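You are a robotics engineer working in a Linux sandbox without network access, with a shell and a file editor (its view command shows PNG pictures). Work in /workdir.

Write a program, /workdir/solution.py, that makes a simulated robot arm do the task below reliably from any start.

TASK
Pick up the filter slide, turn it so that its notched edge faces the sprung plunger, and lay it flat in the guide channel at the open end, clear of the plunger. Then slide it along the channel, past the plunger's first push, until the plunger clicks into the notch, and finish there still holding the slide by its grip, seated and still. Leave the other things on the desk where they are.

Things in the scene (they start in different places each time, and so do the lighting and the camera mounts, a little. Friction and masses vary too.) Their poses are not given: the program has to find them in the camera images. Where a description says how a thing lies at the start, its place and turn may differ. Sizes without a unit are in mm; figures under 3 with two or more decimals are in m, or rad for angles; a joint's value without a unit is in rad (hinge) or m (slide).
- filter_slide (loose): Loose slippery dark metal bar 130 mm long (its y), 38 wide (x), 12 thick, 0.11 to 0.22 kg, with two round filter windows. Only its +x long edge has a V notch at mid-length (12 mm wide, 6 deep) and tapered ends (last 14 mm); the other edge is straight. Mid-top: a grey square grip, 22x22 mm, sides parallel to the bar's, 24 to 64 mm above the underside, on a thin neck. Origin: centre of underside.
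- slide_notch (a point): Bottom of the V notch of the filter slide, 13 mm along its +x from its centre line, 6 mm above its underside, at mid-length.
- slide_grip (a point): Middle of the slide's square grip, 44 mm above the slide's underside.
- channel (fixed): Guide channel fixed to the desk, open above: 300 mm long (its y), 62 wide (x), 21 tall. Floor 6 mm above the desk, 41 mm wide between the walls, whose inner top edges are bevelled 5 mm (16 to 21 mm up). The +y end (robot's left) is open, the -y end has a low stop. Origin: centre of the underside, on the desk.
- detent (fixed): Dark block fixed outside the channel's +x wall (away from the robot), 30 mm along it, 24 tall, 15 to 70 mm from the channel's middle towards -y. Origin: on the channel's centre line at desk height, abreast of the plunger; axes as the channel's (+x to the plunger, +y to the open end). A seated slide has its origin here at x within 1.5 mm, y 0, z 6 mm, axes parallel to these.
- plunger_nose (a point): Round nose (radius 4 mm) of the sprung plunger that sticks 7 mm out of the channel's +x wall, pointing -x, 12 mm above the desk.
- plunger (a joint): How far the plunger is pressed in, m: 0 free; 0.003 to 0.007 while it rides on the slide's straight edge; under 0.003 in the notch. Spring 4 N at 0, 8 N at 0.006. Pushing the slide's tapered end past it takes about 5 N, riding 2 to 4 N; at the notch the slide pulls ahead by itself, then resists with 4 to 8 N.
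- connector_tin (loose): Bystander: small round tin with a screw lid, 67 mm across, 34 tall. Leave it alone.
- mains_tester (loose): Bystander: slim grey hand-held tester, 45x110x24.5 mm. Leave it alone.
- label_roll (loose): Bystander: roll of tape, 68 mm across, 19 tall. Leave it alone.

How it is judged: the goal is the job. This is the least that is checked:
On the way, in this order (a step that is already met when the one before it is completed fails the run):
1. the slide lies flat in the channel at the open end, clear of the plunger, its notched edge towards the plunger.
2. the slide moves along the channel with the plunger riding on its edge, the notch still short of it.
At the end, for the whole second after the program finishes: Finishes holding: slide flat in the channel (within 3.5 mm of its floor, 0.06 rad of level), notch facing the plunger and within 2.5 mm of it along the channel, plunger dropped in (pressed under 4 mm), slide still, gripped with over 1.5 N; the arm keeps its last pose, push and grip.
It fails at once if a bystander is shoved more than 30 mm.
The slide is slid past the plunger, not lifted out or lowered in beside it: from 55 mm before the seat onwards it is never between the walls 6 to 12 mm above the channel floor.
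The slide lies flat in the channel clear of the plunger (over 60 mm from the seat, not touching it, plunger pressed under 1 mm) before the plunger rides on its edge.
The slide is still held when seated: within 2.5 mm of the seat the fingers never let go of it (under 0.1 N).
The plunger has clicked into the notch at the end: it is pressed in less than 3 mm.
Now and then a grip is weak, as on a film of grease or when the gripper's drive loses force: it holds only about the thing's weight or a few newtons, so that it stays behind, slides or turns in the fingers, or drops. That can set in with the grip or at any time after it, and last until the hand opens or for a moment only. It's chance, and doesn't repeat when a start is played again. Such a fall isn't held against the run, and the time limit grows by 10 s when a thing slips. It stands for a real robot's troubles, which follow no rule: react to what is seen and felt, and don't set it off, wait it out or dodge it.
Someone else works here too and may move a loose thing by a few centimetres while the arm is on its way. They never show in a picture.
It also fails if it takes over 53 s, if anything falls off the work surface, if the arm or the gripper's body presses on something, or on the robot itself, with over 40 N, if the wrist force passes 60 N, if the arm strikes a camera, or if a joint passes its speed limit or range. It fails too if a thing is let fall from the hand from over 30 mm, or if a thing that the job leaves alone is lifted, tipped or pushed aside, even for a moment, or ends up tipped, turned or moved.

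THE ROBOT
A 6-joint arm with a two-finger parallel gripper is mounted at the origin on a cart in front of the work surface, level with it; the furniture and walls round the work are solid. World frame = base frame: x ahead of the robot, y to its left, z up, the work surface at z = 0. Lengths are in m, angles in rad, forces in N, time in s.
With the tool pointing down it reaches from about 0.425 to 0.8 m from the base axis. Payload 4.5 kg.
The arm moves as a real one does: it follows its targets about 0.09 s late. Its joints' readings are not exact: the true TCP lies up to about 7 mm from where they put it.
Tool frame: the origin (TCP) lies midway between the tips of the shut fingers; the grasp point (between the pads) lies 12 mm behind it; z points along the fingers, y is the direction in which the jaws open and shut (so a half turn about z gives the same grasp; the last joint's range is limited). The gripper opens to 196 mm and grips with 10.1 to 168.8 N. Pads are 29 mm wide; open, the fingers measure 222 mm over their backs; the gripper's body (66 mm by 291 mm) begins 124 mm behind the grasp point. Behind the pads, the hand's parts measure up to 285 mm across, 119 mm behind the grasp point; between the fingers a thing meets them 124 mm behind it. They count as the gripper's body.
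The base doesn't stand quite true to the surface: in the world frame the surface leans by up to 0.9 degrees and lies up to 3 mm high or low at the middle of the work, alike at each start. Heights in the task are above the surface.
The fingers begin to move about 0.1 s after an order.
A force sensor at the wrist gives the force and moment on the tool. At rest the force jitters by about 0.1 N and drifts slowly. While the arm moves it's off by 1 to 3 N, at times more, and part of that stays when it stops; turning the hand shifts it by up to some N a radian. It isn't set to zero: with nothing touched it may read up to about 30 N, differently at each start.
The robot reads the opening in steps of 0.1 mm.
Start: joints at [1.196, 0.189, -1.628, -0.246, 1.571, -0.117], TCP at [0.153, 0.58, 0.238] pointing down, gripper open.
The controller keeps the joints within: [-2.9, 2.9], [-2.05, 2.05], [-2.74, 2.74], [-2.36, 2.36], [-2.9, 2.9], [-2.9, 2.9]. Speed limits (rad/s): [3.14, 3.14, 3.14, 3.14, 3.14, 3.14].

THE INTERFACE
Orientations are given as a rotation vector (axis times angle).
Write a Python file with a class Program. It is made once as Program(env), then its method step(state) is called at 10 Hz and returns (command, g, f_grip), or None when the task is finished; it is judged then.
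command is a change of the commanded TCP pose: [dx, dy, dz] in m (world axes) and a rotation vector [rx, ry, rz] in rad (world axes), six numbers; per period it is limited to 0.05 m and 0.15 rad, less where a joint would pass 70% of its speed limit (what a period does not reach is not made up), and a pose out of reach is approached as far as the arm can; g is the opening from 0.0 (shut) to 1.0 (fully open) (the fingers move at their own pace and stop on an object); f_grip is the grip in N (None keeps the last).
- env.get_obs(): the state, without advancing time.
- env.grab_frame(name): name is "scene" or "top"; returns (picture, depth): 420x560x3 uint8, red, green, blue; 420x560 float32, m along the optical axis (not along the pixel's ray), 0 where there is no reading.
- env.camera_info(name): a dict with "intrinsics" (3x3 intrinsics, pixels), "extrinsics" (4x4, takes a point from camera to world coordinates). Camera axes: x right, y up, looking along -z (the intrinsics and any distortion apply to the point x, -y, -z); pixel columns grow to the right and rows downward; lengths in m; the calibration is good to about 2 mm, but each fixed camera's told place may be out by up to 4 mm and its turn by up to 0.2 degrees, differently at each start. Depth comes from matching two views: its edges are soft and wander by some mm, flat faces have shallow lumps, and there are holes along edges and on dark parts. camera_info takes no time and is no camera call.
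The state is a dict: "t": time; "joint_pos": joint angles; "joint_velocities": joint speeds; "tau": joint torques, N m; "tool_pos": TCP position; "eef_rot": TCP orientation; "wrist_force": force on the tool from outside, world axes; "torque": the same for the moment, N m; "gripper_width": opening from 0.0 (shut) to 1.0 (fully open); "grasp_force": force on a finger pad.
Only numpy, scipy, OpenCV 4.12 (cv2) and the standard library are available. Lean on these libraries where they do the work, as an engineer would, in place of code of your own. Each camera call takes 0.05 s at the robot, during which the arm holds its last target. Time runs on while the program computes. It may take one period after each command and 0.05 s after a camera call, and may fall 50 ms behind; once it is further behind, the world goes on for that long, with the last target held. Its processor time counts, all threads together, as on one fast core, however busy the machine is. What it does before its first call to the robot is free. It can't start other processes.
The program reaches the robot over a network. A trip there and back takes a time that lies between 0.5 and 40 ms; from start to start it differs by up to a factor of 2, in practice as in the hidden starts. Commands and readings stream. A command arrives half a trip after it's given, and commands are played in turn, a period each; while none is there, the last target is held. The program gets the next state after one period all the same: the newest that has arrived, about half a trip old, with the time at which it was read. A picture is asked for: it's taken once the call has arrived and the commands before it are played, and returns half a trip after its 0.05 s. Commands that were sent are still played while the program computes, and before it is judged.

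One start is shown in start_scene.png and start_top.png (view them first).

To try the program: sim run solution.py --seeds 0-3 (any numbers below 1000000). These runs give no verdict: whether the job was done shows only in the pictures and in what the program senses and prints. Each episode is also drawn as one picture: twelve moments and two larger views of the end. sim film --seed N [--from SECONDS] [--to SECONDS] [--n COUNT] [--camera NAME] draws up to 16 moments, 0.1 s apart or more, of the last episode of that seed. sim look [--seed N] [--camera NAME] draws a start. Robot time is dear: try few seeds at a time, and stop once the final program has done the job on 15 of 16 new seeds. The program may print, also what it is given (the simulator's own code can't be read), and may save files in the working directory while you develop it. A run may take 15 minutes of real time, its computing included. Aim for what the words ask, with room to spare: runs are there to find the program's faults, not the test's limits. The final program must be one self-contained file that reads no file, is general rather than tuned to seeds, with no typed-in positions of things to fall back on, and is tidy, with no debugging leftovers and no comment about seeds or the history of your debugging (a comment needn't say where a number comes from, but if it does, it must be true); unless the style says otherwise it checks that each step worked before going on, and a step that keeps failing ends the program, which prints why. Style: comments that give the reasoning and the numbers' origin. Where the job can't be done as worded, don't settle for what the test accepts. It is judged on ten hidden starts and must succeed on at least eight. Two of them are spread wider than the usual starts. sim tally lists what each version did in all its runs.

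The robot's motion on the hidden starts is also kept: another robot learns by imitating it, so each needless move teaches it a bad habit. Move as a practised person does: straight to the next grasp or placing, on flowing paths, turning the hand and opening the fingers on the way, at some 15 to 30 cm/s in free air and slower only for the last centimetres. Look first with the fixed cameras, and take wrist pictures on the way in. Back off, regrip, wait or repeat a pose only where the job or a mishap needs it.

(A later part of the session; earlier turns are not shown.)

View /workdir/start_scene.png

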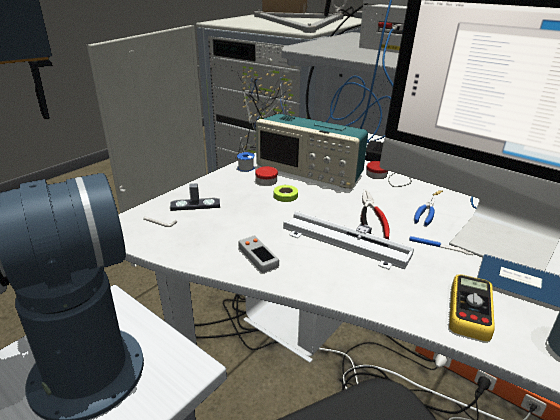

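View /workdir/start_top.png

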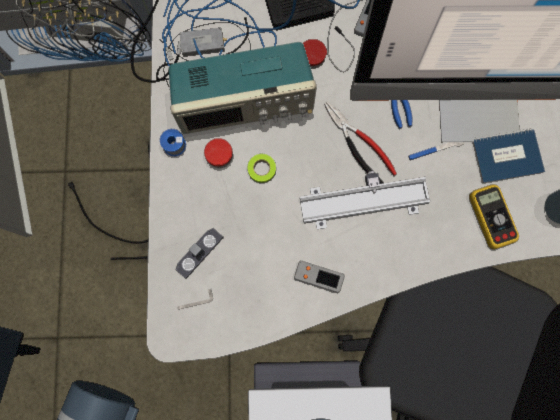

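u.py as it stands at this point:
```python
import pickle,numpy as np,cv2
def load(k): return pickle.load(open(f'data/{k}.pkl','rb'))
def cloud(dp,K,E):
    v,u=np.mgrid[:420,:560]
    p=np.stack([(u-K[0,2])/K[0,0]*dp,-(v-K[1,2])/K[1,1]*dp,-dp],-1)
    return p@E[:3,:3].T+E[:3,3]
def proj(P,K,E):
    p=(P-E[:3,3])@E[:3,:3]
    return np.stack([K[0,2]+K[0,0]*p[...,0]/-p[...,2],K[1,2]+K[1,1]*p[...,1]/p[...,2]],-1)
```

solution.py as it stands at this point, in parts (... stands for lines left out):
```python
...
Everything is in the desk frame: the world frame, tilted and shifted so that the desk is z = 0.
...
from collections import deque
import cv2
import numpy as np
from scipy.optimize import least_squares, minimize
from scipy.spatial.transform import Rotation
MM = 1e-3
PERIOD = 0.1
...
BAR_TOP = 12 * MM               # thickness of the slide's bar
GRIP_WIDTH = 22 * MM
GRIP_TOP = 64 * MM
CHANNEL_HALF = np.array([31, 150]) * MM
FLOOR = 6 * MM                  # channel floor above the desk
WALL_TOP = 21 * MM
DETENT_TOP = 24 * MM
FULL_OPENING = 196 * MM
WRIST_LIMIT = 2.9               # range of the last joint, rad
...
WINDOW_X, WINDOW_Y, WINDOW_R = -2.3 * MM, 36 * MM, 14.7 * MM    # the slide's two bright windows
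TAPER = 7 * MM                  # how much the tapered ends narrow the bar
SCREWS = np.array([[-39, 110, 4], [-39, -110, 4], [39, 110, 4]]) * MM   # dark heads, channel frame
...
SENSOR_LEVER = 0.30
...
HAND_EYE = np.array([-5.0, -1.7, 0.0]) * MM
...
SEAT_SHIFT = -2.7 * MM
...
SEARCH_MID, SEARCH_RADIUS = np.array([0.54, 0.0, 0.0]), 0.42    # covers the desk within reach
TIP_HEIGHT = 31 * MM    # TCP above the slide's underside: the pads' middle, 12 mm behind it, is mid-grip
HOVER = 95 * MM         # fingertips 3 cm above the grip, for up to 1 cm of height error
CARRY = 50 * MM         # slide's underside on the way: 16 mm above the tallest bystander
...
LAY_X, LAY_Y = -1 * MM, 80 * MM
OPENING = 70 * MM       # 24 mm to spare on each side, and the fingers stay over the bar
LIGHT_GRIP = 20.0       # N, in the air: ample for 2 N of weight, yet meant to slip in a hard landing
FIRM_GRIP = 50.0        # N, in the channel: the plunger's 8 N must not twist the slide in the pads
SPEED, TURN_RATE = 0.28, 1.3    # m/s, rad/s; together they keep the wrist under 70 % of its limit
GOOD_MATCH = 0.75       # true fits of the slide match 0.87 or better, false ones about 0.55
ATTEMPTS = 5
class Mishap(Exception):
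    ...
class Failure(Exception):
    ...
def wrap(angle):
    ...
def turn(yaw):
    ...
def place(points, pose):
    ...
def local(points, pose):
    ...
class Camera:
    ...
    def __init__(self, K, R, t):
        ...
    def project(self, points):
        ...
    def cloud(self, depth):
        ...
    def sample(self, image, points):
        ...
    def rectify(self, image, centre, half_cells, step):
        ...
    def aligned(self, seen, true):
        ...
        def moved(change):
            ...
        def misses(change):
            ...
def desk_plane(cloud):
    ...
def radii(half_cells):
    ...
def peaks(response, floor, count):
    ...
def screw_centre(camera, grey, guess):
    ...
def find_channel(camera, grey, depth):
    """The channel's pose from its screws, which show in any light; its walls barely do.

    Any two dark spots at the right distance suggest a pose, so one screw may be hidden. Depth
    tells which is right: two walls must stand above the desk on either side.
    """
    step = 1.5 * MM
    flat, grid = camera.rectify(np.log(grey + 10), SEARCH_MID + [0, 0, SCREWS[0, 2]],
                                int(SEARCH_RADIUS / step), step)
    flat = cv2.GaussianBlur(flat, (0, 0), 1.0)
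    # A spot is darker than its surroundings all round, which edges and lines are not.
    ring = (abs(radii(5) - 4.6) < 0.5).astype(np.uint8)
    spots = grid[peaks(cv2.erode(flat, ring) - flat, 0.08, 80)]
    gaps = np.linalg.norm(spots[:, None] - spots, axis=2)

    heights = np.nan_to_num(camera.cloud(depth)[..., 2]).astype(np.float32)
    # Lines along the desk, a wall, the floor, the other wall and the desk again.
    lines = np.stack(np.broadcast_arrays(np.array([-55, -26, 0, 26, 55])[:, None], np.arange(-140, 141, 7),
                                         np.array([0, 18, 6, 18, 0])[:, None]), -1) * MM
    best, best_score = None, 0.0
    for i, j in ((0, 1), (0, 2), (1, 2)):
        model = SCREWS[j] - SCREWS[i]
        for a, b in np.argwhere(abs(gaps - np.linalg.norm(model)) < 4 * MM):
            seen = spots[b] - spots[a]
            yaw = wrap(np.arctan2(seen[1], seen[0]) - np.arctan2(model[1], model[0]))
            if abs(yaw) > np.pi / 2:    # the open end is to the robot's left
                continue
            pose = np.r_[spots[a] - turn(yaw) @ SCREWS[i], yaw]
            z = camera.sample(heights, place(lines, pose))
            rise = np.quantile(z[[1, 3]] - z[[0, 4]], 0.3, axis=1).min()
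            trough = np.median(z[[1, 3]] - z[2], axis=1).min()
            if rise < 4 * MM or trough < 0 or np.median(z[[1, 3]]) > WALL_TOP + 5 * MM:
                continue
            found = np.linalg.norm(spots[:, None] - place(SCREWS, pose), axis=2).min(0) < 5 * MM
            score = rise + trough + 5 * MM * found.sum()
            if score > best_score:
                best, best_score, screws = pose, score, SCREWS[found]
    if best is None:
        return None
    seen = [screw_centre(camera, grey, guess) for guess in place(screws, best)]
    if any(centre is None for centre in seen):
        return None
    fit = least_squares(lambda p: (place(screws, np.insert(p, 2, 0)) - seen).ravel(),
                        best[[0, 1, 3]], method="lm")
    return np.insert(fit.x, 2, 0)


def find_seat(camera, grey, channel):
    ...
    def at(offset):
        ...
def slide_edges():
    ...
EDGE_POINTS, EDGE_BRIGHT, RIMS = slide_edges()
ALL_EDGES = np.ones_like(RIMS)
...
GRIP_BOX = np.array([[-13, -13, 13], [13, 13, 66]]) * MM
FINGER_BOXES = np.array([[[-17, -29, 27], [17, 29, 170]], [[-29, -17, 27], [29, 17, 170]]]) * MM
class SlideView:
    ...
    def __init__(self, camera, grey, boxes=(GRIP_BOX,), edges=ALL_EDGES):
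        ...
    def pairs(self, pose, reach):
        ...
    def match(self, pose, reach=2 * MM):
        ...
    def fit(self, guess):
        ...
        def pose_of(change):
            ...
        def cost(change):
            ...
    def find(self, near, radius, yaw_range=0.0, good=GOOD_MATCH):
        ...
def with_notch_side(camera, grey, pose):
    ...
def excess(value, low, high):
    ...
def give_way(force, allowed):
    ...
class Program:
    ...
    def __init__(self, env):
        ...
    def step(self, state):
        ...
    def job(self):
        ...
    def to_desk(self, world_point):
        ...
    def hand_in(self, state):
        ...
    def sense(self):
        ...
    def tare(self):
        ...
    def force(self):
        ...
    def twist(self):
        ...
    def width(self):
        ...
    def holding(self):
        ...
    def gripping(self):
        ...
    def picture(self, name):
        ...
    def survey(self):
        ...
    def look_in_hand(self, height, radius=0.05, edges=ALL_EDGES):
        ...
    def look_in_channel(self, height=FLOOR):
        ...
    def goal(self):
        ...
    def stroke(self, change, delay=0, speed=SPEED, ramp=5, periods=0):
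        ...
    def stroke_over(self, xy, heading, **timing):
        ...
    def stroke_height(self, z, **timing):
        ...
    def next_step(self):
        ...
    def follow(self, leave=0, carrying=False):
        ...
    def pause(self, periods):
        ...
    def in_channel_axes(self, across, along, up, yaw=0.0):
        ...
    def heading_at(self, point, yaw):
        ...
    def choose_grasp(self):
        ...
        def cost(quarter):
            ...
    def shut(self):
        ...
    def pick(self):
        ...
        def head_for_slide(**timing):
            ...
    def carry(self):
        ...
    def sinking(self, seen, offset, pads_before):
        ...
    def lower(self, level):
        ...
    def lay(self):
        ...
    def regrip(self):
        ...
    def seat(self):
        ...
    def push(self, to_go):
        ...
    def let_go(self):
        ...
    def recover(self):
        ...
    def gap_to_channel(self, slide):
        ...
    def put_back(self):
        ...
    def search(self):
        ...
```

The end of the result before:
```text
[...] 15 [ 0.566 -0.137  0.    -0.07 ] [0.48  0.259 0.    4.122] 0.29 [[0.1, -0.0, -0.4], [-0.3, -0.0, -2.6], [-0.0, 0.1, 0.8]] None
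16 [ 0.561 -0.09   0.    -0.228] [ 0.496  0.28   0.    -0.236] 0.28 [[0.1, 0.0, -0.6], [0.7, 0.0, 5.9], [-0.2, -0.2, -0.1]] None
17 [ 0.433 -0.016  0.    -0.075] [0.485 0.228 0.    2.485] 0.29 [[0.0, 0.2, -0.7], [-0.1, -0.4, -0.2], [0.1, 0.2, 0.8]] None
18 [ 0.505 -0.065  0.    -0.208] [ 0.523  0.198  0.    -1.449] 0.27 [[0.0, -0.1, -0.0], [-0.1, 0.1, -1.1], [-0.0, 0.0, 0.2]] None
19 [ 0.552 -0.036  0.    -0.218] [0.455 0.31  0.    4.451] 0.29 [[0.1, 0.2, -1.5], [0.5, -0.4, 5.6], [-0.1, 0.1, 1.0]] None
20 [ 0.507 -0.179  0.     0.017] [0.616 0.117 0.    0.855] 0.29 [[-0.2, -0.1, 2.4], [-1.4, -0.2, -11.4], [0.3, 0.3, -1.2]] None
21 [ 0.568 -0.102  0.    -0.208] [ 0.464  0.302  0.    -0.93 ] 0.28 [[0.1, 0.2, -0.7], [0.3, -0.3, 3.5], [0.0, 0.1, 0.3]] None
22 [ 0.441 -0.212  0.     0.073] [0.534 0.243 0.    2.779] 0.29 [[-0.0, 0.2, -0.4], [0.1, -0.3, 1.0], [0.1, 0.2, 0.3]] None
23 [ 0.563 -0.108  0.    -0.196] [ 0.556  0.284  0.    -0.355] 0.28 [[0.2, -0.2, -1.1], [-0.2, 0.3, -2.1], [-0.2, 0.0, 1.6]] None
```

```bash
cd /workdir; sed 's/^            found = np.linalg.norm/            M.append((rise,trough,yaw,pose[0],pose[1]))\n&/; s/^MM = 1e-3/M=[];MM = 1e-3/' solution.py > s2.py; cat > tv6.py <<'E'
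from u import load
import s2 as S,numpy as np
class Env:
    def __init__(s,d):s.d=d
    def grab_frame(s,n):return s.d[n][0]
    def camera_info(s,n):return s.d[n+'_i']
fp=0;n=0
for k in range(24):
    S.M.clear();d=load(k);p=S.Program(Env(d));p.state=d['st'];p.survey();M=np.array(S.M)
    t=np.linalg.norm(M[:,3:]-p.channel[:2],axis=1)<.005
    print(k,(M[t,:2].max(0)*1e3).round(1),t.sum(),(M[~t,:2]*1e3).round(1).tolist())
    g=p.picture('scene')[0]
    for y in(-.15,-.05,.05,.15,.25):
      for yaw in (0,1,2.4):
        f=S.SlideView(p.scene,g).find(np.array([.52,y,0,yaw]),.1,.56);n+=1
        if f is not None and np.linalg.norm(f[:2]-p.slide[:2])>.008: fp+=1;print('   FP',f.round(3),p.slide.round(3))
print(fp,n)
E
OMP_NUM_THREADS=1 python3 tv6.py; sed -n '/^def excess/,$p' solution.py
```

```text
0 [10.3  8.1] 3 []
1 [7.  8.2] 3 []
2 [6.5 7.2] 3 []
3 [6.4 5.6] 3 []
   FP [0.461 0.136 0.    2.511] [0.426 0.139 0.    0.491]
4 [9.4 7. ] 3 []
5 [7.3 6.6] 3 [[5.8, 4.7]]
6 [8.9 8.8] 3 []
7 [6.7 5.1] 3 []
8 [11.3  8.4] 3 []
9 [11.  10.1] 3 []
10 [9.8 6.8] 3 []
11 [9.  6.2] 3 []
12 [7.9 7.3] 3 []
13 [9. 7.] 3 []
14 [9.5 7.4] 3 []
   FP [0.475 0.151 0.    2.47 ] [ 0.416  0.119  0.    -1.453]
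   FP [0.475 0.151 0.    2.47 ] [ 0.416  0.119  0.    -1.453]
15 [10.3  7.1] 3 []
16 [10.1  8.2] 3 []
17 [7.2 7. ] 3 []
18 [7.3 5.6] 3 []
19 [8.6 7. ] 3 []
20 [8.2 8. ] 3 [[7.8, 7.4]]
   FP [0.616 0.156 0.    2.09 ] [0.616 0.117 0.    0.855]
   FP [0.617 0.157 0.    2.092] [0.616 0.117 0.    0.855]
21 [7.2 6.1] 3 []
   FP [ 0.454  0.311  0.    -0.552] [ 0.464  0.302  0.    -0.93 ]
22 [8.3 6. ] 3 []
23 [9.6 7.9] 3 []
6 360
def excess(value, low, high):
    return value - np.clip(value, low, high)


def give_way(force, allowed):
    """Sideways step that eases a force. The arm gives about 1 mm to 3 N that way, so this takes
    off nearly half the excess each period, which is stable despite the arm's lag."""
    return np.clip(0.15 * excess(force, -allowed, allowed), -1.5, 1.5) * MM


class Program:
    """The job is written as generators: each yield is one period, moving the hand by the
    (x, y, z, heading) step that it yields."""

    def __init__(self, env):
        self.env = env
        self.steps = self.job()
        self.opening, self.grip = FULL_OPENING, LIGHT_GRIP
        self.plan = np.zeros((0, 4))    # the steps of the coming periods
        self.forces = deque(maxlen=5)
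        self.target = None              # commanded hand pose
        self.slide = None               # its pose when last seen lying somewhere
        self.lies = "on the desk"       # or "in the channel", or "askew"
        self.searched = False           # whether the top camera had to look for it again
        self.quarter = 0                # quarter turns from the slide's axes to the hand's
        self.hang = TIP_HEIGHT          # held slide's underside below the TCP
        self.offset = np.zeros(2)       # held slide's middle less the TCP, as the camera sees it
        self.loose = False              # whether it has slipped, so that a fresh hold is due
        self.where = None               # its place in the channel's frame, if just seen there

    def step(self, state):
        self.state = state
        if self.target is not None:
            self.sense()
        try:
            change = next(self.steps)
        except StopIteration:
            return None
        except Failure as failure:
            print(f"Giving up: {failure}.")
            return None
        self.target = self.target + change
        # The tool points along the desk's normal, so the slide stays flat however it is turned.
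        aim = Rotation.from_matrix(self.desk_axes @ turn(self.target[3]) @ np.diag([1, -1, -1]))
        command = np.r_[self.desk_axes @ change[:3], (aim * self.aim.inv()).as_rotvec()]
        self.aim = aim
        return command, self.opening / FULL_OPENING, self.grip

    def job(self):
        self.survey()
        for _ in range(ATTEMPTS):
            try:
                yield from self.pick()
                if self.lies == "askew":
                    raise Mishap("the slide was picked up askew")
                if self.lies == "on the desk":
                    yield from self.carry()
                    yield from self.lay()
                yield from self.seat()
                print("The slide is seated: the plunger clicked into the notch.")
                return
            except Mishap as mishap:
                print(f"{self.state['t']:.1f} s: {mishap}.")
                yield from self.recover()
        raise Failure(f"the slide was not seated in {ATTEMPTS} attempts")

    # ---- sensing ----

    def to_desk(self, world_point):
        return (world_point - self.desk_origin) @ self.desk_axes + SEARCH_MID

    def hand_in(self, state):
        return self.to_desk(state["tool_pos"]) + HAND_EYE

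    def sense(self):
        self.hand = self.hand_in(self.state)
        moment = self.state["torque"] @ self.desk_axes
        upward = self.state["wrist_force"] @ self.desk_axes[:, 2]
        self.forces.append(np.array([-moment[1] / SENSOR_LEVER, moment[0] / SENSOR_LEVER, upward, moment[2]]))

    def tare(self):
        self.zero = np.median(self.forces, axis=0)

    def force(self):
        """Force on the hand since the last tare, in the channel's axes."""
        return (self.forces[-1] - self.zero)[:3] @ turn(self.channel[3])

    def twist(self):
        """Moment on the hand about the vertical since the last tare."""
        return (self.forces[-1] - self.zero)[3]

    def width(self):
        return self.state["gripper_width"] * FULL_OPENING

    def holding(self):
        """Whether the shut fingers have something between them."""
        return self.opening == 0 and self.width() > GRIP_WIDTH - 4 * MM

    def gripping(self):
        """Whether the pads press squarely and firmly on the grip."""
        return abs(self.width() - GRIP_WIDTH) < 2.5 * MM and self.state["grasp_force"] > 0.6 * LIGHT_GRIP

    def picture(self, name):
        colour, depth = self.env.grab_frame(name)
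        return cv2.cvtColor(colour, cv2.COLOR_RGB2GRAY).astype(np.float32), depth

    def survey(self):
        """Find desk, channel, seat and slide while the arm is out of the way."""
        grey, depth, told, planes = {}, {}, {}, {}
        for name in ("top", "scene"):
            grey[name], depth[name] = self.picture(name)
            info = self.env.camera_info(name)
            extrinsics = np.asarray(info["extrinsics"])
            told[name] = Camera(np.asarray(info["intrinsics"]), extrinsics[:3, :3], extrinsics[:3, 3])
            planes[name] = desk_plane(told[name].cloud(depth[name]))
        slope_x, slope_y, height = (planes["top"] + planes["scene"]) / 2
        self.desk_axes = Rotation.from_rotvec([slope_y, -slope_x, 0]).as_matrix()
        self.desk_origin = SEARCH_MID + [0, 0, height]
        # Each camera is put at the height above the desk that its own depth gives.
        self.top, scene = (Camera(camera.K, self.desk_axes.T @ camera.R,
                                  self.to_desk(camera.t + [0, 0, height - planes[name][2]]))
                           for name, camera in told.items())

        self.channel = find_channel(self.top, grey["top"], depth["top"])
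        if self.channel is None:
            raise Failure("the channel is not to be seen")
        self.seat_y = find_seat(self.top, grey["top"], self.channel)
        if self.seat_y is None:
            raise Failure("the plunger's block is not to be seen")
        slide = SlideView(self.top, grey["top"]).find(np.r_[SEARCH_MID, 0], SEARCH_RADIUS, np.pi / 2)
        if slide is None:
            raise Failure("the slide is not to be seen")
        self.slide = self.free_spot = with_notch_side(self.top, grey["top"], slide)

        # Make the scene camera agree with the top one on the slide and the two near screws. A
        # screw that is out by quite another amount than the slide is hidden behind something.
        seen = SlideView(scene, grey["scene"]).find(self.slide, 0.02)
        pairs = [] if seen is None else [(seen[:3], self.slide[:3])]
        for screw in place(SCREWS[:2], self.channel):
            guess = screw if seen is None else screw + seen[:3] - self.slide[:3]
            centre = screw_centre(scene, grey["scene"], guess)
            if centre is not None and (seen is None or np.linalg.norm(centre - guess) < 6 * MM):
                pairs.append((centre, screw))
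        if not pairs:
            raise Failure("the scene camera sees neither slide nor channel")
        self.scene = scene.aligned(*np.transpose(pairs, (1, 0, 2)))

        # With the tool down, its heading is the first joint less the last, and the first joint
        # falls short of the TCP's bearing because the wrist is offset sideways.
        self.sense()
        self.tare()
        joints = self.state["joint_pos"]
        self.target = np.r_[self.hand, joints[0] - joints[5]]
        self.aim = Rotation.from_rotvec(self.state["eef_rot"])
        self.wrist_offset = self.state["tool_pos"] @ turn(joints[0])[:, 1]

    def look_in_hand(self, height, radius=0.05, edges=ALL_EDGES):
        """The slide near the fingers, taking its underside to be at the given height, and its
        level offset from the TCP; or None for both."""
        before = self.hand_in(self.env.get_obs())
        grey, _ = self.picture("scene")
        hand = (before + self.hand_in(self.env.get_obs())) / 2
        view = SlideView(self.scene, grey, (GRIP_BOX, FINGER_BOXES[self.quarter % 2]), edges)
        seen = view.find(np.r_[hand[:2], height, self.target[3] - self.quarter * np.pi / 2], radius)
        return (None, None) if seen is None else (seen, seen[:2] - hand[:2])

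    def look_in_channel(self, height=FLOOR):
        """Like look_in_hand, with the place in the channel's frame. The walls hide the outline."""
        seen, offset = self.look_in_hand(height, edges=RIMS)
        return (None, None) if seen is None else (local(seen[:3], self.channel), offset)

    # ---- moving ----

    def goal(self):
        return self.target + self.plan.sum(0)

    def stroke(self, change, delay=0, speed=SPEED, ramp=5, periods=0):
        """Add a move that speeds up and slows down over ramp periods. Moves that overlap in
        time blend into one flowing path. Returns the number of periods until its end."""
        change = np.asarray(change, float)
        cruise = max(np.linalg.norm(change[:3]) / speed, abs(change[3]) / TURN_RATE) / PERIOD
        shares = np.convolve(np.ones(max(int(np.ceil(cruise)), periods - ramp + 1, 1)),
                             np.hanning(ramp + 2)[1:-1])
        end = delay + len(shares)
        self.plan = np.vstack([self.plan, np.zeros((max(end - len(self.plan), 0), 4))])
        self.plan[delay:end] += np.outer(shares / shares.sum(), change)
        return end

    def stroke_over(self, xy, heading, **timing):
        goal = self.goal()
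        return self.stroke(np.r_[xy - goal[:2], 0, heading - goal[3]], **timing)

    def stroke_height(self, z, **timing):
        return self.stroke([0, 0, z - self.goal()[2], 0], **timing)

    def next_step(self):
        change, self.plan = self.plan[:1].sum(0), self.plan[1:]
        return change

    def follow(self, leave=0, carrying=False):
        """Play the plan until only leave periods of it remain, watching for knocks and drops."""
        while len(self.plan) > leave:
            yield self.next_step()
            # The pads' force tells of a drop a period before the fingers have closed on nothing.
            if carrying and not (self.holding() and self.state["grasp_force"] > 0.5):
                raise Mishap("the slide slipped out of the fingers")
            # The sensor's errors in motion are a few N. A force that is easing is no knock.
            before, now = (np.linalg.norm((self.forces[i] - self.zero)[:3]) for i in (-2, -1))
            if now > max(before, 20):
                self.plan = self.plan[:0]
                raise Mishap("the hand ran into something")

    def pause(self, periods):
        for _ in range(periods):
            yield self.next_step()

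    def in_channel_axes(self, across, along, up, yaw=0.0):
        return np.r_[turn(self.channel[3]) @ [across, along, up], yaw]

    def heading_at(self, point, yaw):
        """The heading equal to yaw that the wrist can take at a point, and the range it has left."""
        first_joint = np.arctan2(point[1], point[0]) - np.arcsin(self.wrist_offset / np.hypot(*point[:2]))
        wrist = wrap(yaw - first_joint)
        return first_joint + wrist, WRIST_LIMIT - abs(wrist)

    def choose_grasp(self):
        """Quarter turns from the slide's axes to the hand's, such that the wrist's range serves
        for the whole job. Jaws along the bar are best: a pad then pushes the slide, and
        friction is not needed. Jaws across it serve when the wrist cannot get there."""
        def cost(quarter):
            extra = quarter * np.pi / 2
            (pick, a), (lay, b), (_, c) = (
                self.heading_at(self.slide, self.slide[3] + extra),
                self.heading_at(place([0, LAY_Y, 0], self.channel), self.channel[3] + extra),
                self.heading_at(place([0, self.seat_y, 0], self.channel), self.channel[3] + extra))
            # A slide that is moved 5 cm meanwhile takes up to 0.12 rad of the range.
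            return min(a, b, c) < 0.13, quarter % 2, abs(pick - self.target[3]) + abs(lay - pick)
        return min(range(4), key=cost)

    def shut(self):
        """Shut the fingers and wait until they press."""
        self.opening = 0
        for _ in range(10):
            yield self.next_step()
            if self.gripping() and not len(self.plan):
                return

    # ---- the steps ----

    def pick(self):
        """Go over the slide, look again in case it was moved, go down and grip it."""
        self.quarter = self.choose_grasp()
        self.opening, self.grip = OPENING, LIGHT_GRIP

        def head_for_slide(**timing):
            heading, _ = self.heading_at(self.slide, self.slide[3] + self.quarter * np.pi / 2)
            return self.stroke_over(self.slide[:2], heading, **timing)

        self.stroke_height(self.slide[2] + HOVER, periods=head_for_slide() + 2)
        yield from self.follow(leave=4)
        delay = 0
        if self.lies == "on the desk":
            seen = SlideView(self.scene, self.picture("scene")[0]).find(self.slide, 0.07, 0.4)
            if seen is None:
                if not self.searched:
                    raise Mishap("the slide is not where it was")
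                seen = self.slide       # hidden from this camera, but the top one has just seen it
            shift = np.linalg.norm(seen[:2] - self.slide[:2])
            turned = abs(seen[3] - self.slide[3])
            # Changes below this camera's own scatter are not worth following.
            if shift > 3 * MM or turned > 0.03:
                self.slide = seen
                # The hand must be there before the fingertips are down beside the grip.
                delay = max(head_for_slide(speed=0.15, ramp=3) - 3, 0)
            self.free_spot = self.slide
        self.stroke_height(self.slide[2] + TIP_HEIGHT, delay=delay + 1, speed=0.12, ramp=4)
        # The fingers take 0.3 s to get there, so they set off before the hand has stopped.
        yield from self.follow(leave=1)
        self.tare()
        yield from self.shut()
        if not (self.holding() if self.lies == "askew" else self.gripping()):
            yield from self.let_go()
            raise Mishap("the fingers did not get a firm hold of the grip")
        self.hang = self.hand[2] - self.slide[2]
        offset = self.look_in_hand(0.0)[1] if self.lies == "on the desk" else None
        self.offset = np.zeros(2) if offset is None else offset
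        # Further out than this, the pads may have only the edge of the grip.
        if abs(self.offset @ turn(self.target[3])[:2, 0]) > 9 * MM:
            yield from self.let_go()
            raise Mishap("the slide does not sit well between the fingers")
        self.loose = False

    def carry(self):
        """Lift the slide, turn it on the way and bring it over the open end of the channel."""
        spot = place([LAY_X, LAY_Y, 0], self.channel)
        heading, _ = self.heading_at(spot, self.channel[3] + self.quarter * np.pi / 2)
        pads_before = turn(self.target[3])[:2, 0]
        # The lift is three quarters done, and clear of the bystanders, before the slide swings.
        lift = self.stroke_height(CARRY + self.hang, speed=0.15, ramp=3)
        self.stroke_over(spot[:2] - self.offset, heading, delay=lift - 2)
        yield from self.follow(carrying=True)

        seen, offset = self.look_in_hand(self.hand[2] - self.hang)
        if seen is None:
            raise Mishap("the slide is not to be seen in the hand")
        sunk, offset = self.sinking(seen, offset, pads_before)
        self.hang += sunk
        self.offset = offset
        self.loose = sunk > 0
        self.stroke_over(spot[:2] - offset, heading, speed=0.05, ramp=3)

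    def sinking(self, seen, offset, pads_before):
        """How far the slide has sunk in the fingers since the grasp, and its true offset.

        To the scene camera a slide that has sunk seems to have come nearer. The offset also
        changes harmlessly, as an off-centre grasp (about 4 mm) swings round with the hand, and
        with the errors of joints and camera (about 2 mm). Only what these cannot explain counts.
        """
        nearer = (self.scene.t - seen[:3])[:2] / (self.scene.t[2] - seen[2])
        swing = turn(self.target[3])[:2, 0] - pads_before
        weight = np.linalg.inv((4 * MM) ** 2 * np.outer(swing, swing) + (2 * MM) ** 2 * np.eye(2))
        variance = 1 / (nearer @ weight @ nearer)
        sunk = variance * nearer @ weight @ (offset - self.offset)
        if sunk < 2.5 * np.sqrt(variance):
            sunk = 0.0
        return sunk, offset - sunk * nearer

    def lower(self, level):
        """Lower the slide until it rests on something, stepping sideways off the channel's
        bevels. Returns whether a support was felt before it passed the level expected."""
        sidesteps = 0
        while (gap := self.hand[2] - self.hang - level) > -4 * MM:
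            if not self.holding():
                raise Mishap("the slide slipped out of the fingers")
            across, _, up = self.force()
            if up < 2:
                # Flat contact gives only 1 mm to some 20 N, hence the slow last millimetres.
                down = 1.3 * MM if gap > 3 * MM else 0.5 * MM
                yield self.next_step() + self.in_channel_axes(give_way(across, 1.0), 0, -down)
                continue
            # The target runs ahead of the hand: take that lead back before the force builds up.
            back = max(self.hand[2] - self.target[2] - 1.2 * MM, 0) + min(0.03 * (up - 2), 1) * MM
            # Well above the floor, a sideways push means a bevel; it is 5 mm wide.
            if level == FLOOR and gap > 4 * MM and abs(across) > 0.25 * up and sidesteps < 8:
                sidesteps += 1
                yield self.in_channel_axes(np.sign(across) * 1.2 * MM, 0, back)
            else:
                yield np.array([0, 0, back, 0])
                return True
        return False

    def lay(self):
        """Lay the slide on the channel floor, and make sure that it lies there."""
        for _ in range(3):
            # Briskly to 8 mm above the walls, by feel from there.
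            self.stroke_height(min(WALL_TOP + 8 * MM + self.hang, self.goal()[2]), speed=0.08, ramp=3)
            yield from self.follow(leave=1, carrying=True)
            for _ in range(2):
                yield self.next_step() + [0, 0, -1.3 * MM, 0]
            self.tare()
            felt = yield from self.lower(FLOOR)
            where, offset = self.look_in_channel()
            if where is None:
                break
            height = self.hand[2] - self.hang
            too_high = height > FLOOR + 4 * MM
            # The slide has 1.5 mm of play each way. Were it up on a wall it would seem 10 mm or
            # more further from the camera, both across the channel and along it.
            if abs(where[0]) < 5 * MM and abs(where[1] - LAY_Y) < (6 if too_high else 12) * MM:
                self.loose |= too_high or not felt
                self.where, self.offset = where, offset
                return
            # It rests on a wall. That tells its height, and so the picture tells its place.
            height = np.clip(height, WALL_TOP - 5 * MM, WALL_TOP)
            where, _ = self.look_in_channel(height)
            if where is None or not felt:
                break
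            self.hang, self.loose = self.hand[2] - height, True
            self.stroke_height(WALL_TOP + 8 * MM + self.hang, ramp=2)
            self.stroke(self.in_channel_axes(LAY_X - where[0], LAY_Y - where[1], 0), delay=1, speed=0.05, ramp=3)
            yield from self.follow(leave=1, carrying=True)
        raise Mishap("the slide did not go into the channel")

    def regrip(self):
        """Take a fresh hold of the slide where it lies in the channel."""
        self.opening = GRIP_WIDTH + 24 * MM
        yield from self.pause(3)
        self.stroke_over(place(self.where, self.channel)[:2] - self.offset, self.target[3], speed=0.1, ramp=3)
        self.stroke_height(FLOOR + TIP_HEIGHT, speed=0.1, ramp=3)
        yield from self.follow()
        yield from self.pause(1)
        self.tare()
        yield from self.shut()

    def seat(self):
        """Slide the slide to the notch, taking a fresh hold whenever the grip has let it down."""
        self.grip = FIRM_GRIP
        for _ in range(ATTEMPTS):
            if self.where is None:
                self.where, _ = self.look_in_channel()
            if self.where is None or abs(self.where[0]) > 5 * MM:
                break
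            self.slide = np.r_[place(self.where, self.channel), self.channel[3]]
            to_go = self.where[1] - self.seat_y
            # The slide must never be let go at the seat; the pictures are good to 3 mm.
            if not self.holding() or self.loose and abs(to_go) > 7 * MM:
                yield from self.regrip()
            self.where = None
            if to_go < 10 * MM:
                # Too near the notch, or past it, to feel the click: take a run-up.
                self.stroke(self.in_channel_axes(0, 18 * MM - to_go, 0), speed=0.03, ramp=2)
                yield from self.follow()
                to_go = 18 * MM
            trouble = yield from self.push(to_go)
            if trouble is None:
                return
            print(f"{self.state['t']:.1f} s: {trouble}.")
            self.loose = True
        raise Failure("the slide does not go home in the channel")

    def push(self, to_go):
        """Slide along the floor until the notch pulls, then let it draw the hand into the seat.
        Returns None, or what went wrong."""
        lift = advance = 0.0
        clicked, calm, waited = False, 0, 0
        while True:
            across, against, up = self.force()
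            # Riding on the edge the plunger drags, so a pull can only come from the notch.
            clicked |= against < -0.6 and to_go < 25 * MM
            if clicked:
                # Follow the pull until the slide pushes back with 1.8 N: more than floor friction
                # leaves against the pull, and well under the 4 N that climb out of the notch.
                advance = np.clip(0.25 * (1.8 - against), -1, 1) * MM
                calm = calm + 1 if abs(against - 1.8) < 0.9 else 0
                if calm == 3:
                    break
                waited += 1
                if waited > 30:
                    return "the slide does not come to rest in the notch"
            elif not self.gripping():
                return "the grip gave way while sliding"
            elif against > 20:
                yield self.in_channel_axes(0, 4 * MM, 0)
                return "the slide jammed"
            elif to_go < -9 * MM:
                return "no click was felt"
            else:
                # 6 cm/s while free, 4 cm/s past the plunger's push (from 65 mm), and 1.2 cm/s
                # where the notch may begin (6 mm, and the pictures' error).
                pace = np.interp(to_go / MM, [10, 22, 65, 80], [1.2, 4, 4, 6]) * MM
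                advance = min(pace, advance + 2 * MM)
            # Rest on the floor with up to 3 N. The bounds keep a drifting sensor from raising
            # the slide out of the 3.5 mm that count as flat. In the notch only large forces are
            # eased: with the joints' stiction the hand would otherwise hunt and not come to rest.
            low, high, sideways = (-8, 8, 6) if clicked else (0.5, 3, 1.5)
            rise = np.clip(0.05 * excess(up, low, high) * MM, -3 * MM - lift, 2 * MM - lift)
            lift += rise
            # The play is only 0.023 rad; beyond it the slide would wedge, and drag hide the pull.
            swivel = 0.0 if clicked else np.clip(0.006 * excess(self.twist(), -0.15, 0.15), -0.003, 0.003)
            to_go -= advance
            yield self.in_channel_axes(give_way(across, sideways), -advance, rise, swivel)
        where, _ = self.look_in_channel()
        if where is None or abs(where[1] - self.seat_y) > 8 * MM:
            return "the click came at the wrong place"
        if self.state["grasp_force"] < 1.5:
            return "the fingers do not hold the seated slide"
        return None

    # ---- after a mishap ----

    def let_go(self):
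        self.opening = OPENING
        yield from self.pause(3)

    def recover(self):
        """Get back to open fingers above a slide whose place is known."""
        # Brake over two periods, but end any descent at once: the fingertips may be just above
        # the fallen slide's grip. Rise until they clear it even if it rests on the walls.
        self.plan = self.plan[:2] * np.array([[0.6], [0.25]])[:len(self.plan)] * [1, 1, 0, 1]
        self.stroke([0, 0, max(self.hand[2] - self.target[2], 0), 0], ramp=1)
        self.stroke_height(max(GRIP_TOP + WALL_TOP + 20 * MM, self.goal()[2]), speed=0.15, ramp=3)
        yield from self.pause(2)
        if self.holding():
            try:
                yield from self.put_back()
            except Mishap as mishap:
                print(f"{self.state['t']:.1f} s: {mishap}.")
                self.plan = self.plan[:0]
                if self.holding():
                    raise Failure("the slide can be neither laid in nor put back") from mishap
        if self.opening == 0:
            # It has fallen, about where the hand is and as the hand is turned.
            self.slide = np.r_[self.hand[:2], 0, self.target[3] - self.quarter * np.pi / 2]
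        self.opening = OPENING
        self.stroke_height(max(HOVER, self.goal()[2]), speed=0.15, ramp=3)
        yield from self.pause(len(self.plan))
        # The scene camera alone will do on the bare desk, where the height is known. Propped on
        # the channel, the slide would seem up to 3 cm further off than it is.
        seen = SlideView(self.scene, self.picture("scene")[0]).find(self.slide * [1, 1, 0, 1], 0.1, 0.56, good=0.85)
        if seen is not None and self.gap_to_channel(seen) > 30 * MM:
            self.slide, self.lies = seen, "on the desk"
        else:
            yield from self.search()

    def gap_to_channel(self, slide):
        """Level distance between the slide's outline and the channel, negative if they overlap."""
        outline = local(place(EDGE_POINTS, slide), self.channel)
        return (abs(outline[:, :2]) - CHANNEL_HALF).max(1).min()

    def put_back(self):
        """Set the slide down where it was picked up, so that it can be gripped afresh."""
        heading, _ = self.heading_at(self.free_spot, self.free_spot[3] + self.quarter * np.pi / 2)
        # It may hang lower than thought, by as much as the pads still overlap the grip.
        spare = GRIP_TOP - TIP_HEIGHT
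        yield from self.pause(len(self.plan) - 1)
        over = self.stroke_over(self.free_spot[:2], heading)
        self.stroke_height(TIP_HEIGHT + spare + 3 * MM, delay=over - 2, speed=0.1, ramp=3)
        yield from self.follow(carrying=True)
        yield from self.pause(2)
        self.tare()
        self.hang = TIP_HEIGHT
        yield from self.lower(0.0)
        yield from self.let_go()
        self.slide = self.free_spot

    def search(self):
        """Swing the arm out of the top camera's way and see how the slide has come to lie."""
        bearing = np.arctan2(self.slide[1], self.slide[0]) + 0.6
        aside = 0.53 * turn(bearing)[:2, 0]
        swung = bearing - np.arctan2(self.goal()[1], self.goal()[0])
        self.stroke_over(aside, self.goal()[3] + swung)
        yield from self.follow()
        grey, depth = self.picture("top")
        self.searched = True
        view = SlideView(self.top, grey)
        # Lying askew or against a wall, it matches less well than on the bare desk.
        slide = view.find(self.slide, 0.15, 0.96, good=0.55)
        if slide is None:
            raise Failure("the slide is not to be seen lying upright")
        cloud = self.top.cloud(depth)[depth > 0]
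        x, y, z = local(cloud, slide).T
        ends = [np.median(z[(abs(x) < 12 * MM) & (abs(y - end) < 18 * MM)]) - BAR_TOP
                for end in (-40 * MM, 40 * MM)]
        slide = view.fit(slide + [0, 0, max(np.mean(ends), 0), 0])
        across, along, _ = local(slide[:3], self.channel)
        if (abs(across) < 3 * MM and abs(along) < 0.14 and abs(wrap(slide[3] - self.channel[3])) < 0.04
                and max(ends) < FLOOR + 8 * MM):
            self.slide = np.r_[place([0, along, FLOOR], self.channel), self.channel[3]]
            self.lies, self.where = "in the channel", None
        elif self.gap_to_channel(slide) > 0 and max(ends) < 8 * MM:
            self.slide, self.lies = view.fit(slide * [1, 1, 0, 1]), "on the desk"
        else:
            # The grip leans: aim between the bar's middle and the grip's top, the highest thing there.
            near = cloud[(np.hypot(x, y) < 40 * MM) & (z < 0.12)]
            top = near[near[:, 2] > np.quantile(near[:, 2], 0.93)].mean(0)
            slide[:2] += 0.6 * (top[:2] - slide[:2])
            self.slide, self.lies = slide, "askew"
```

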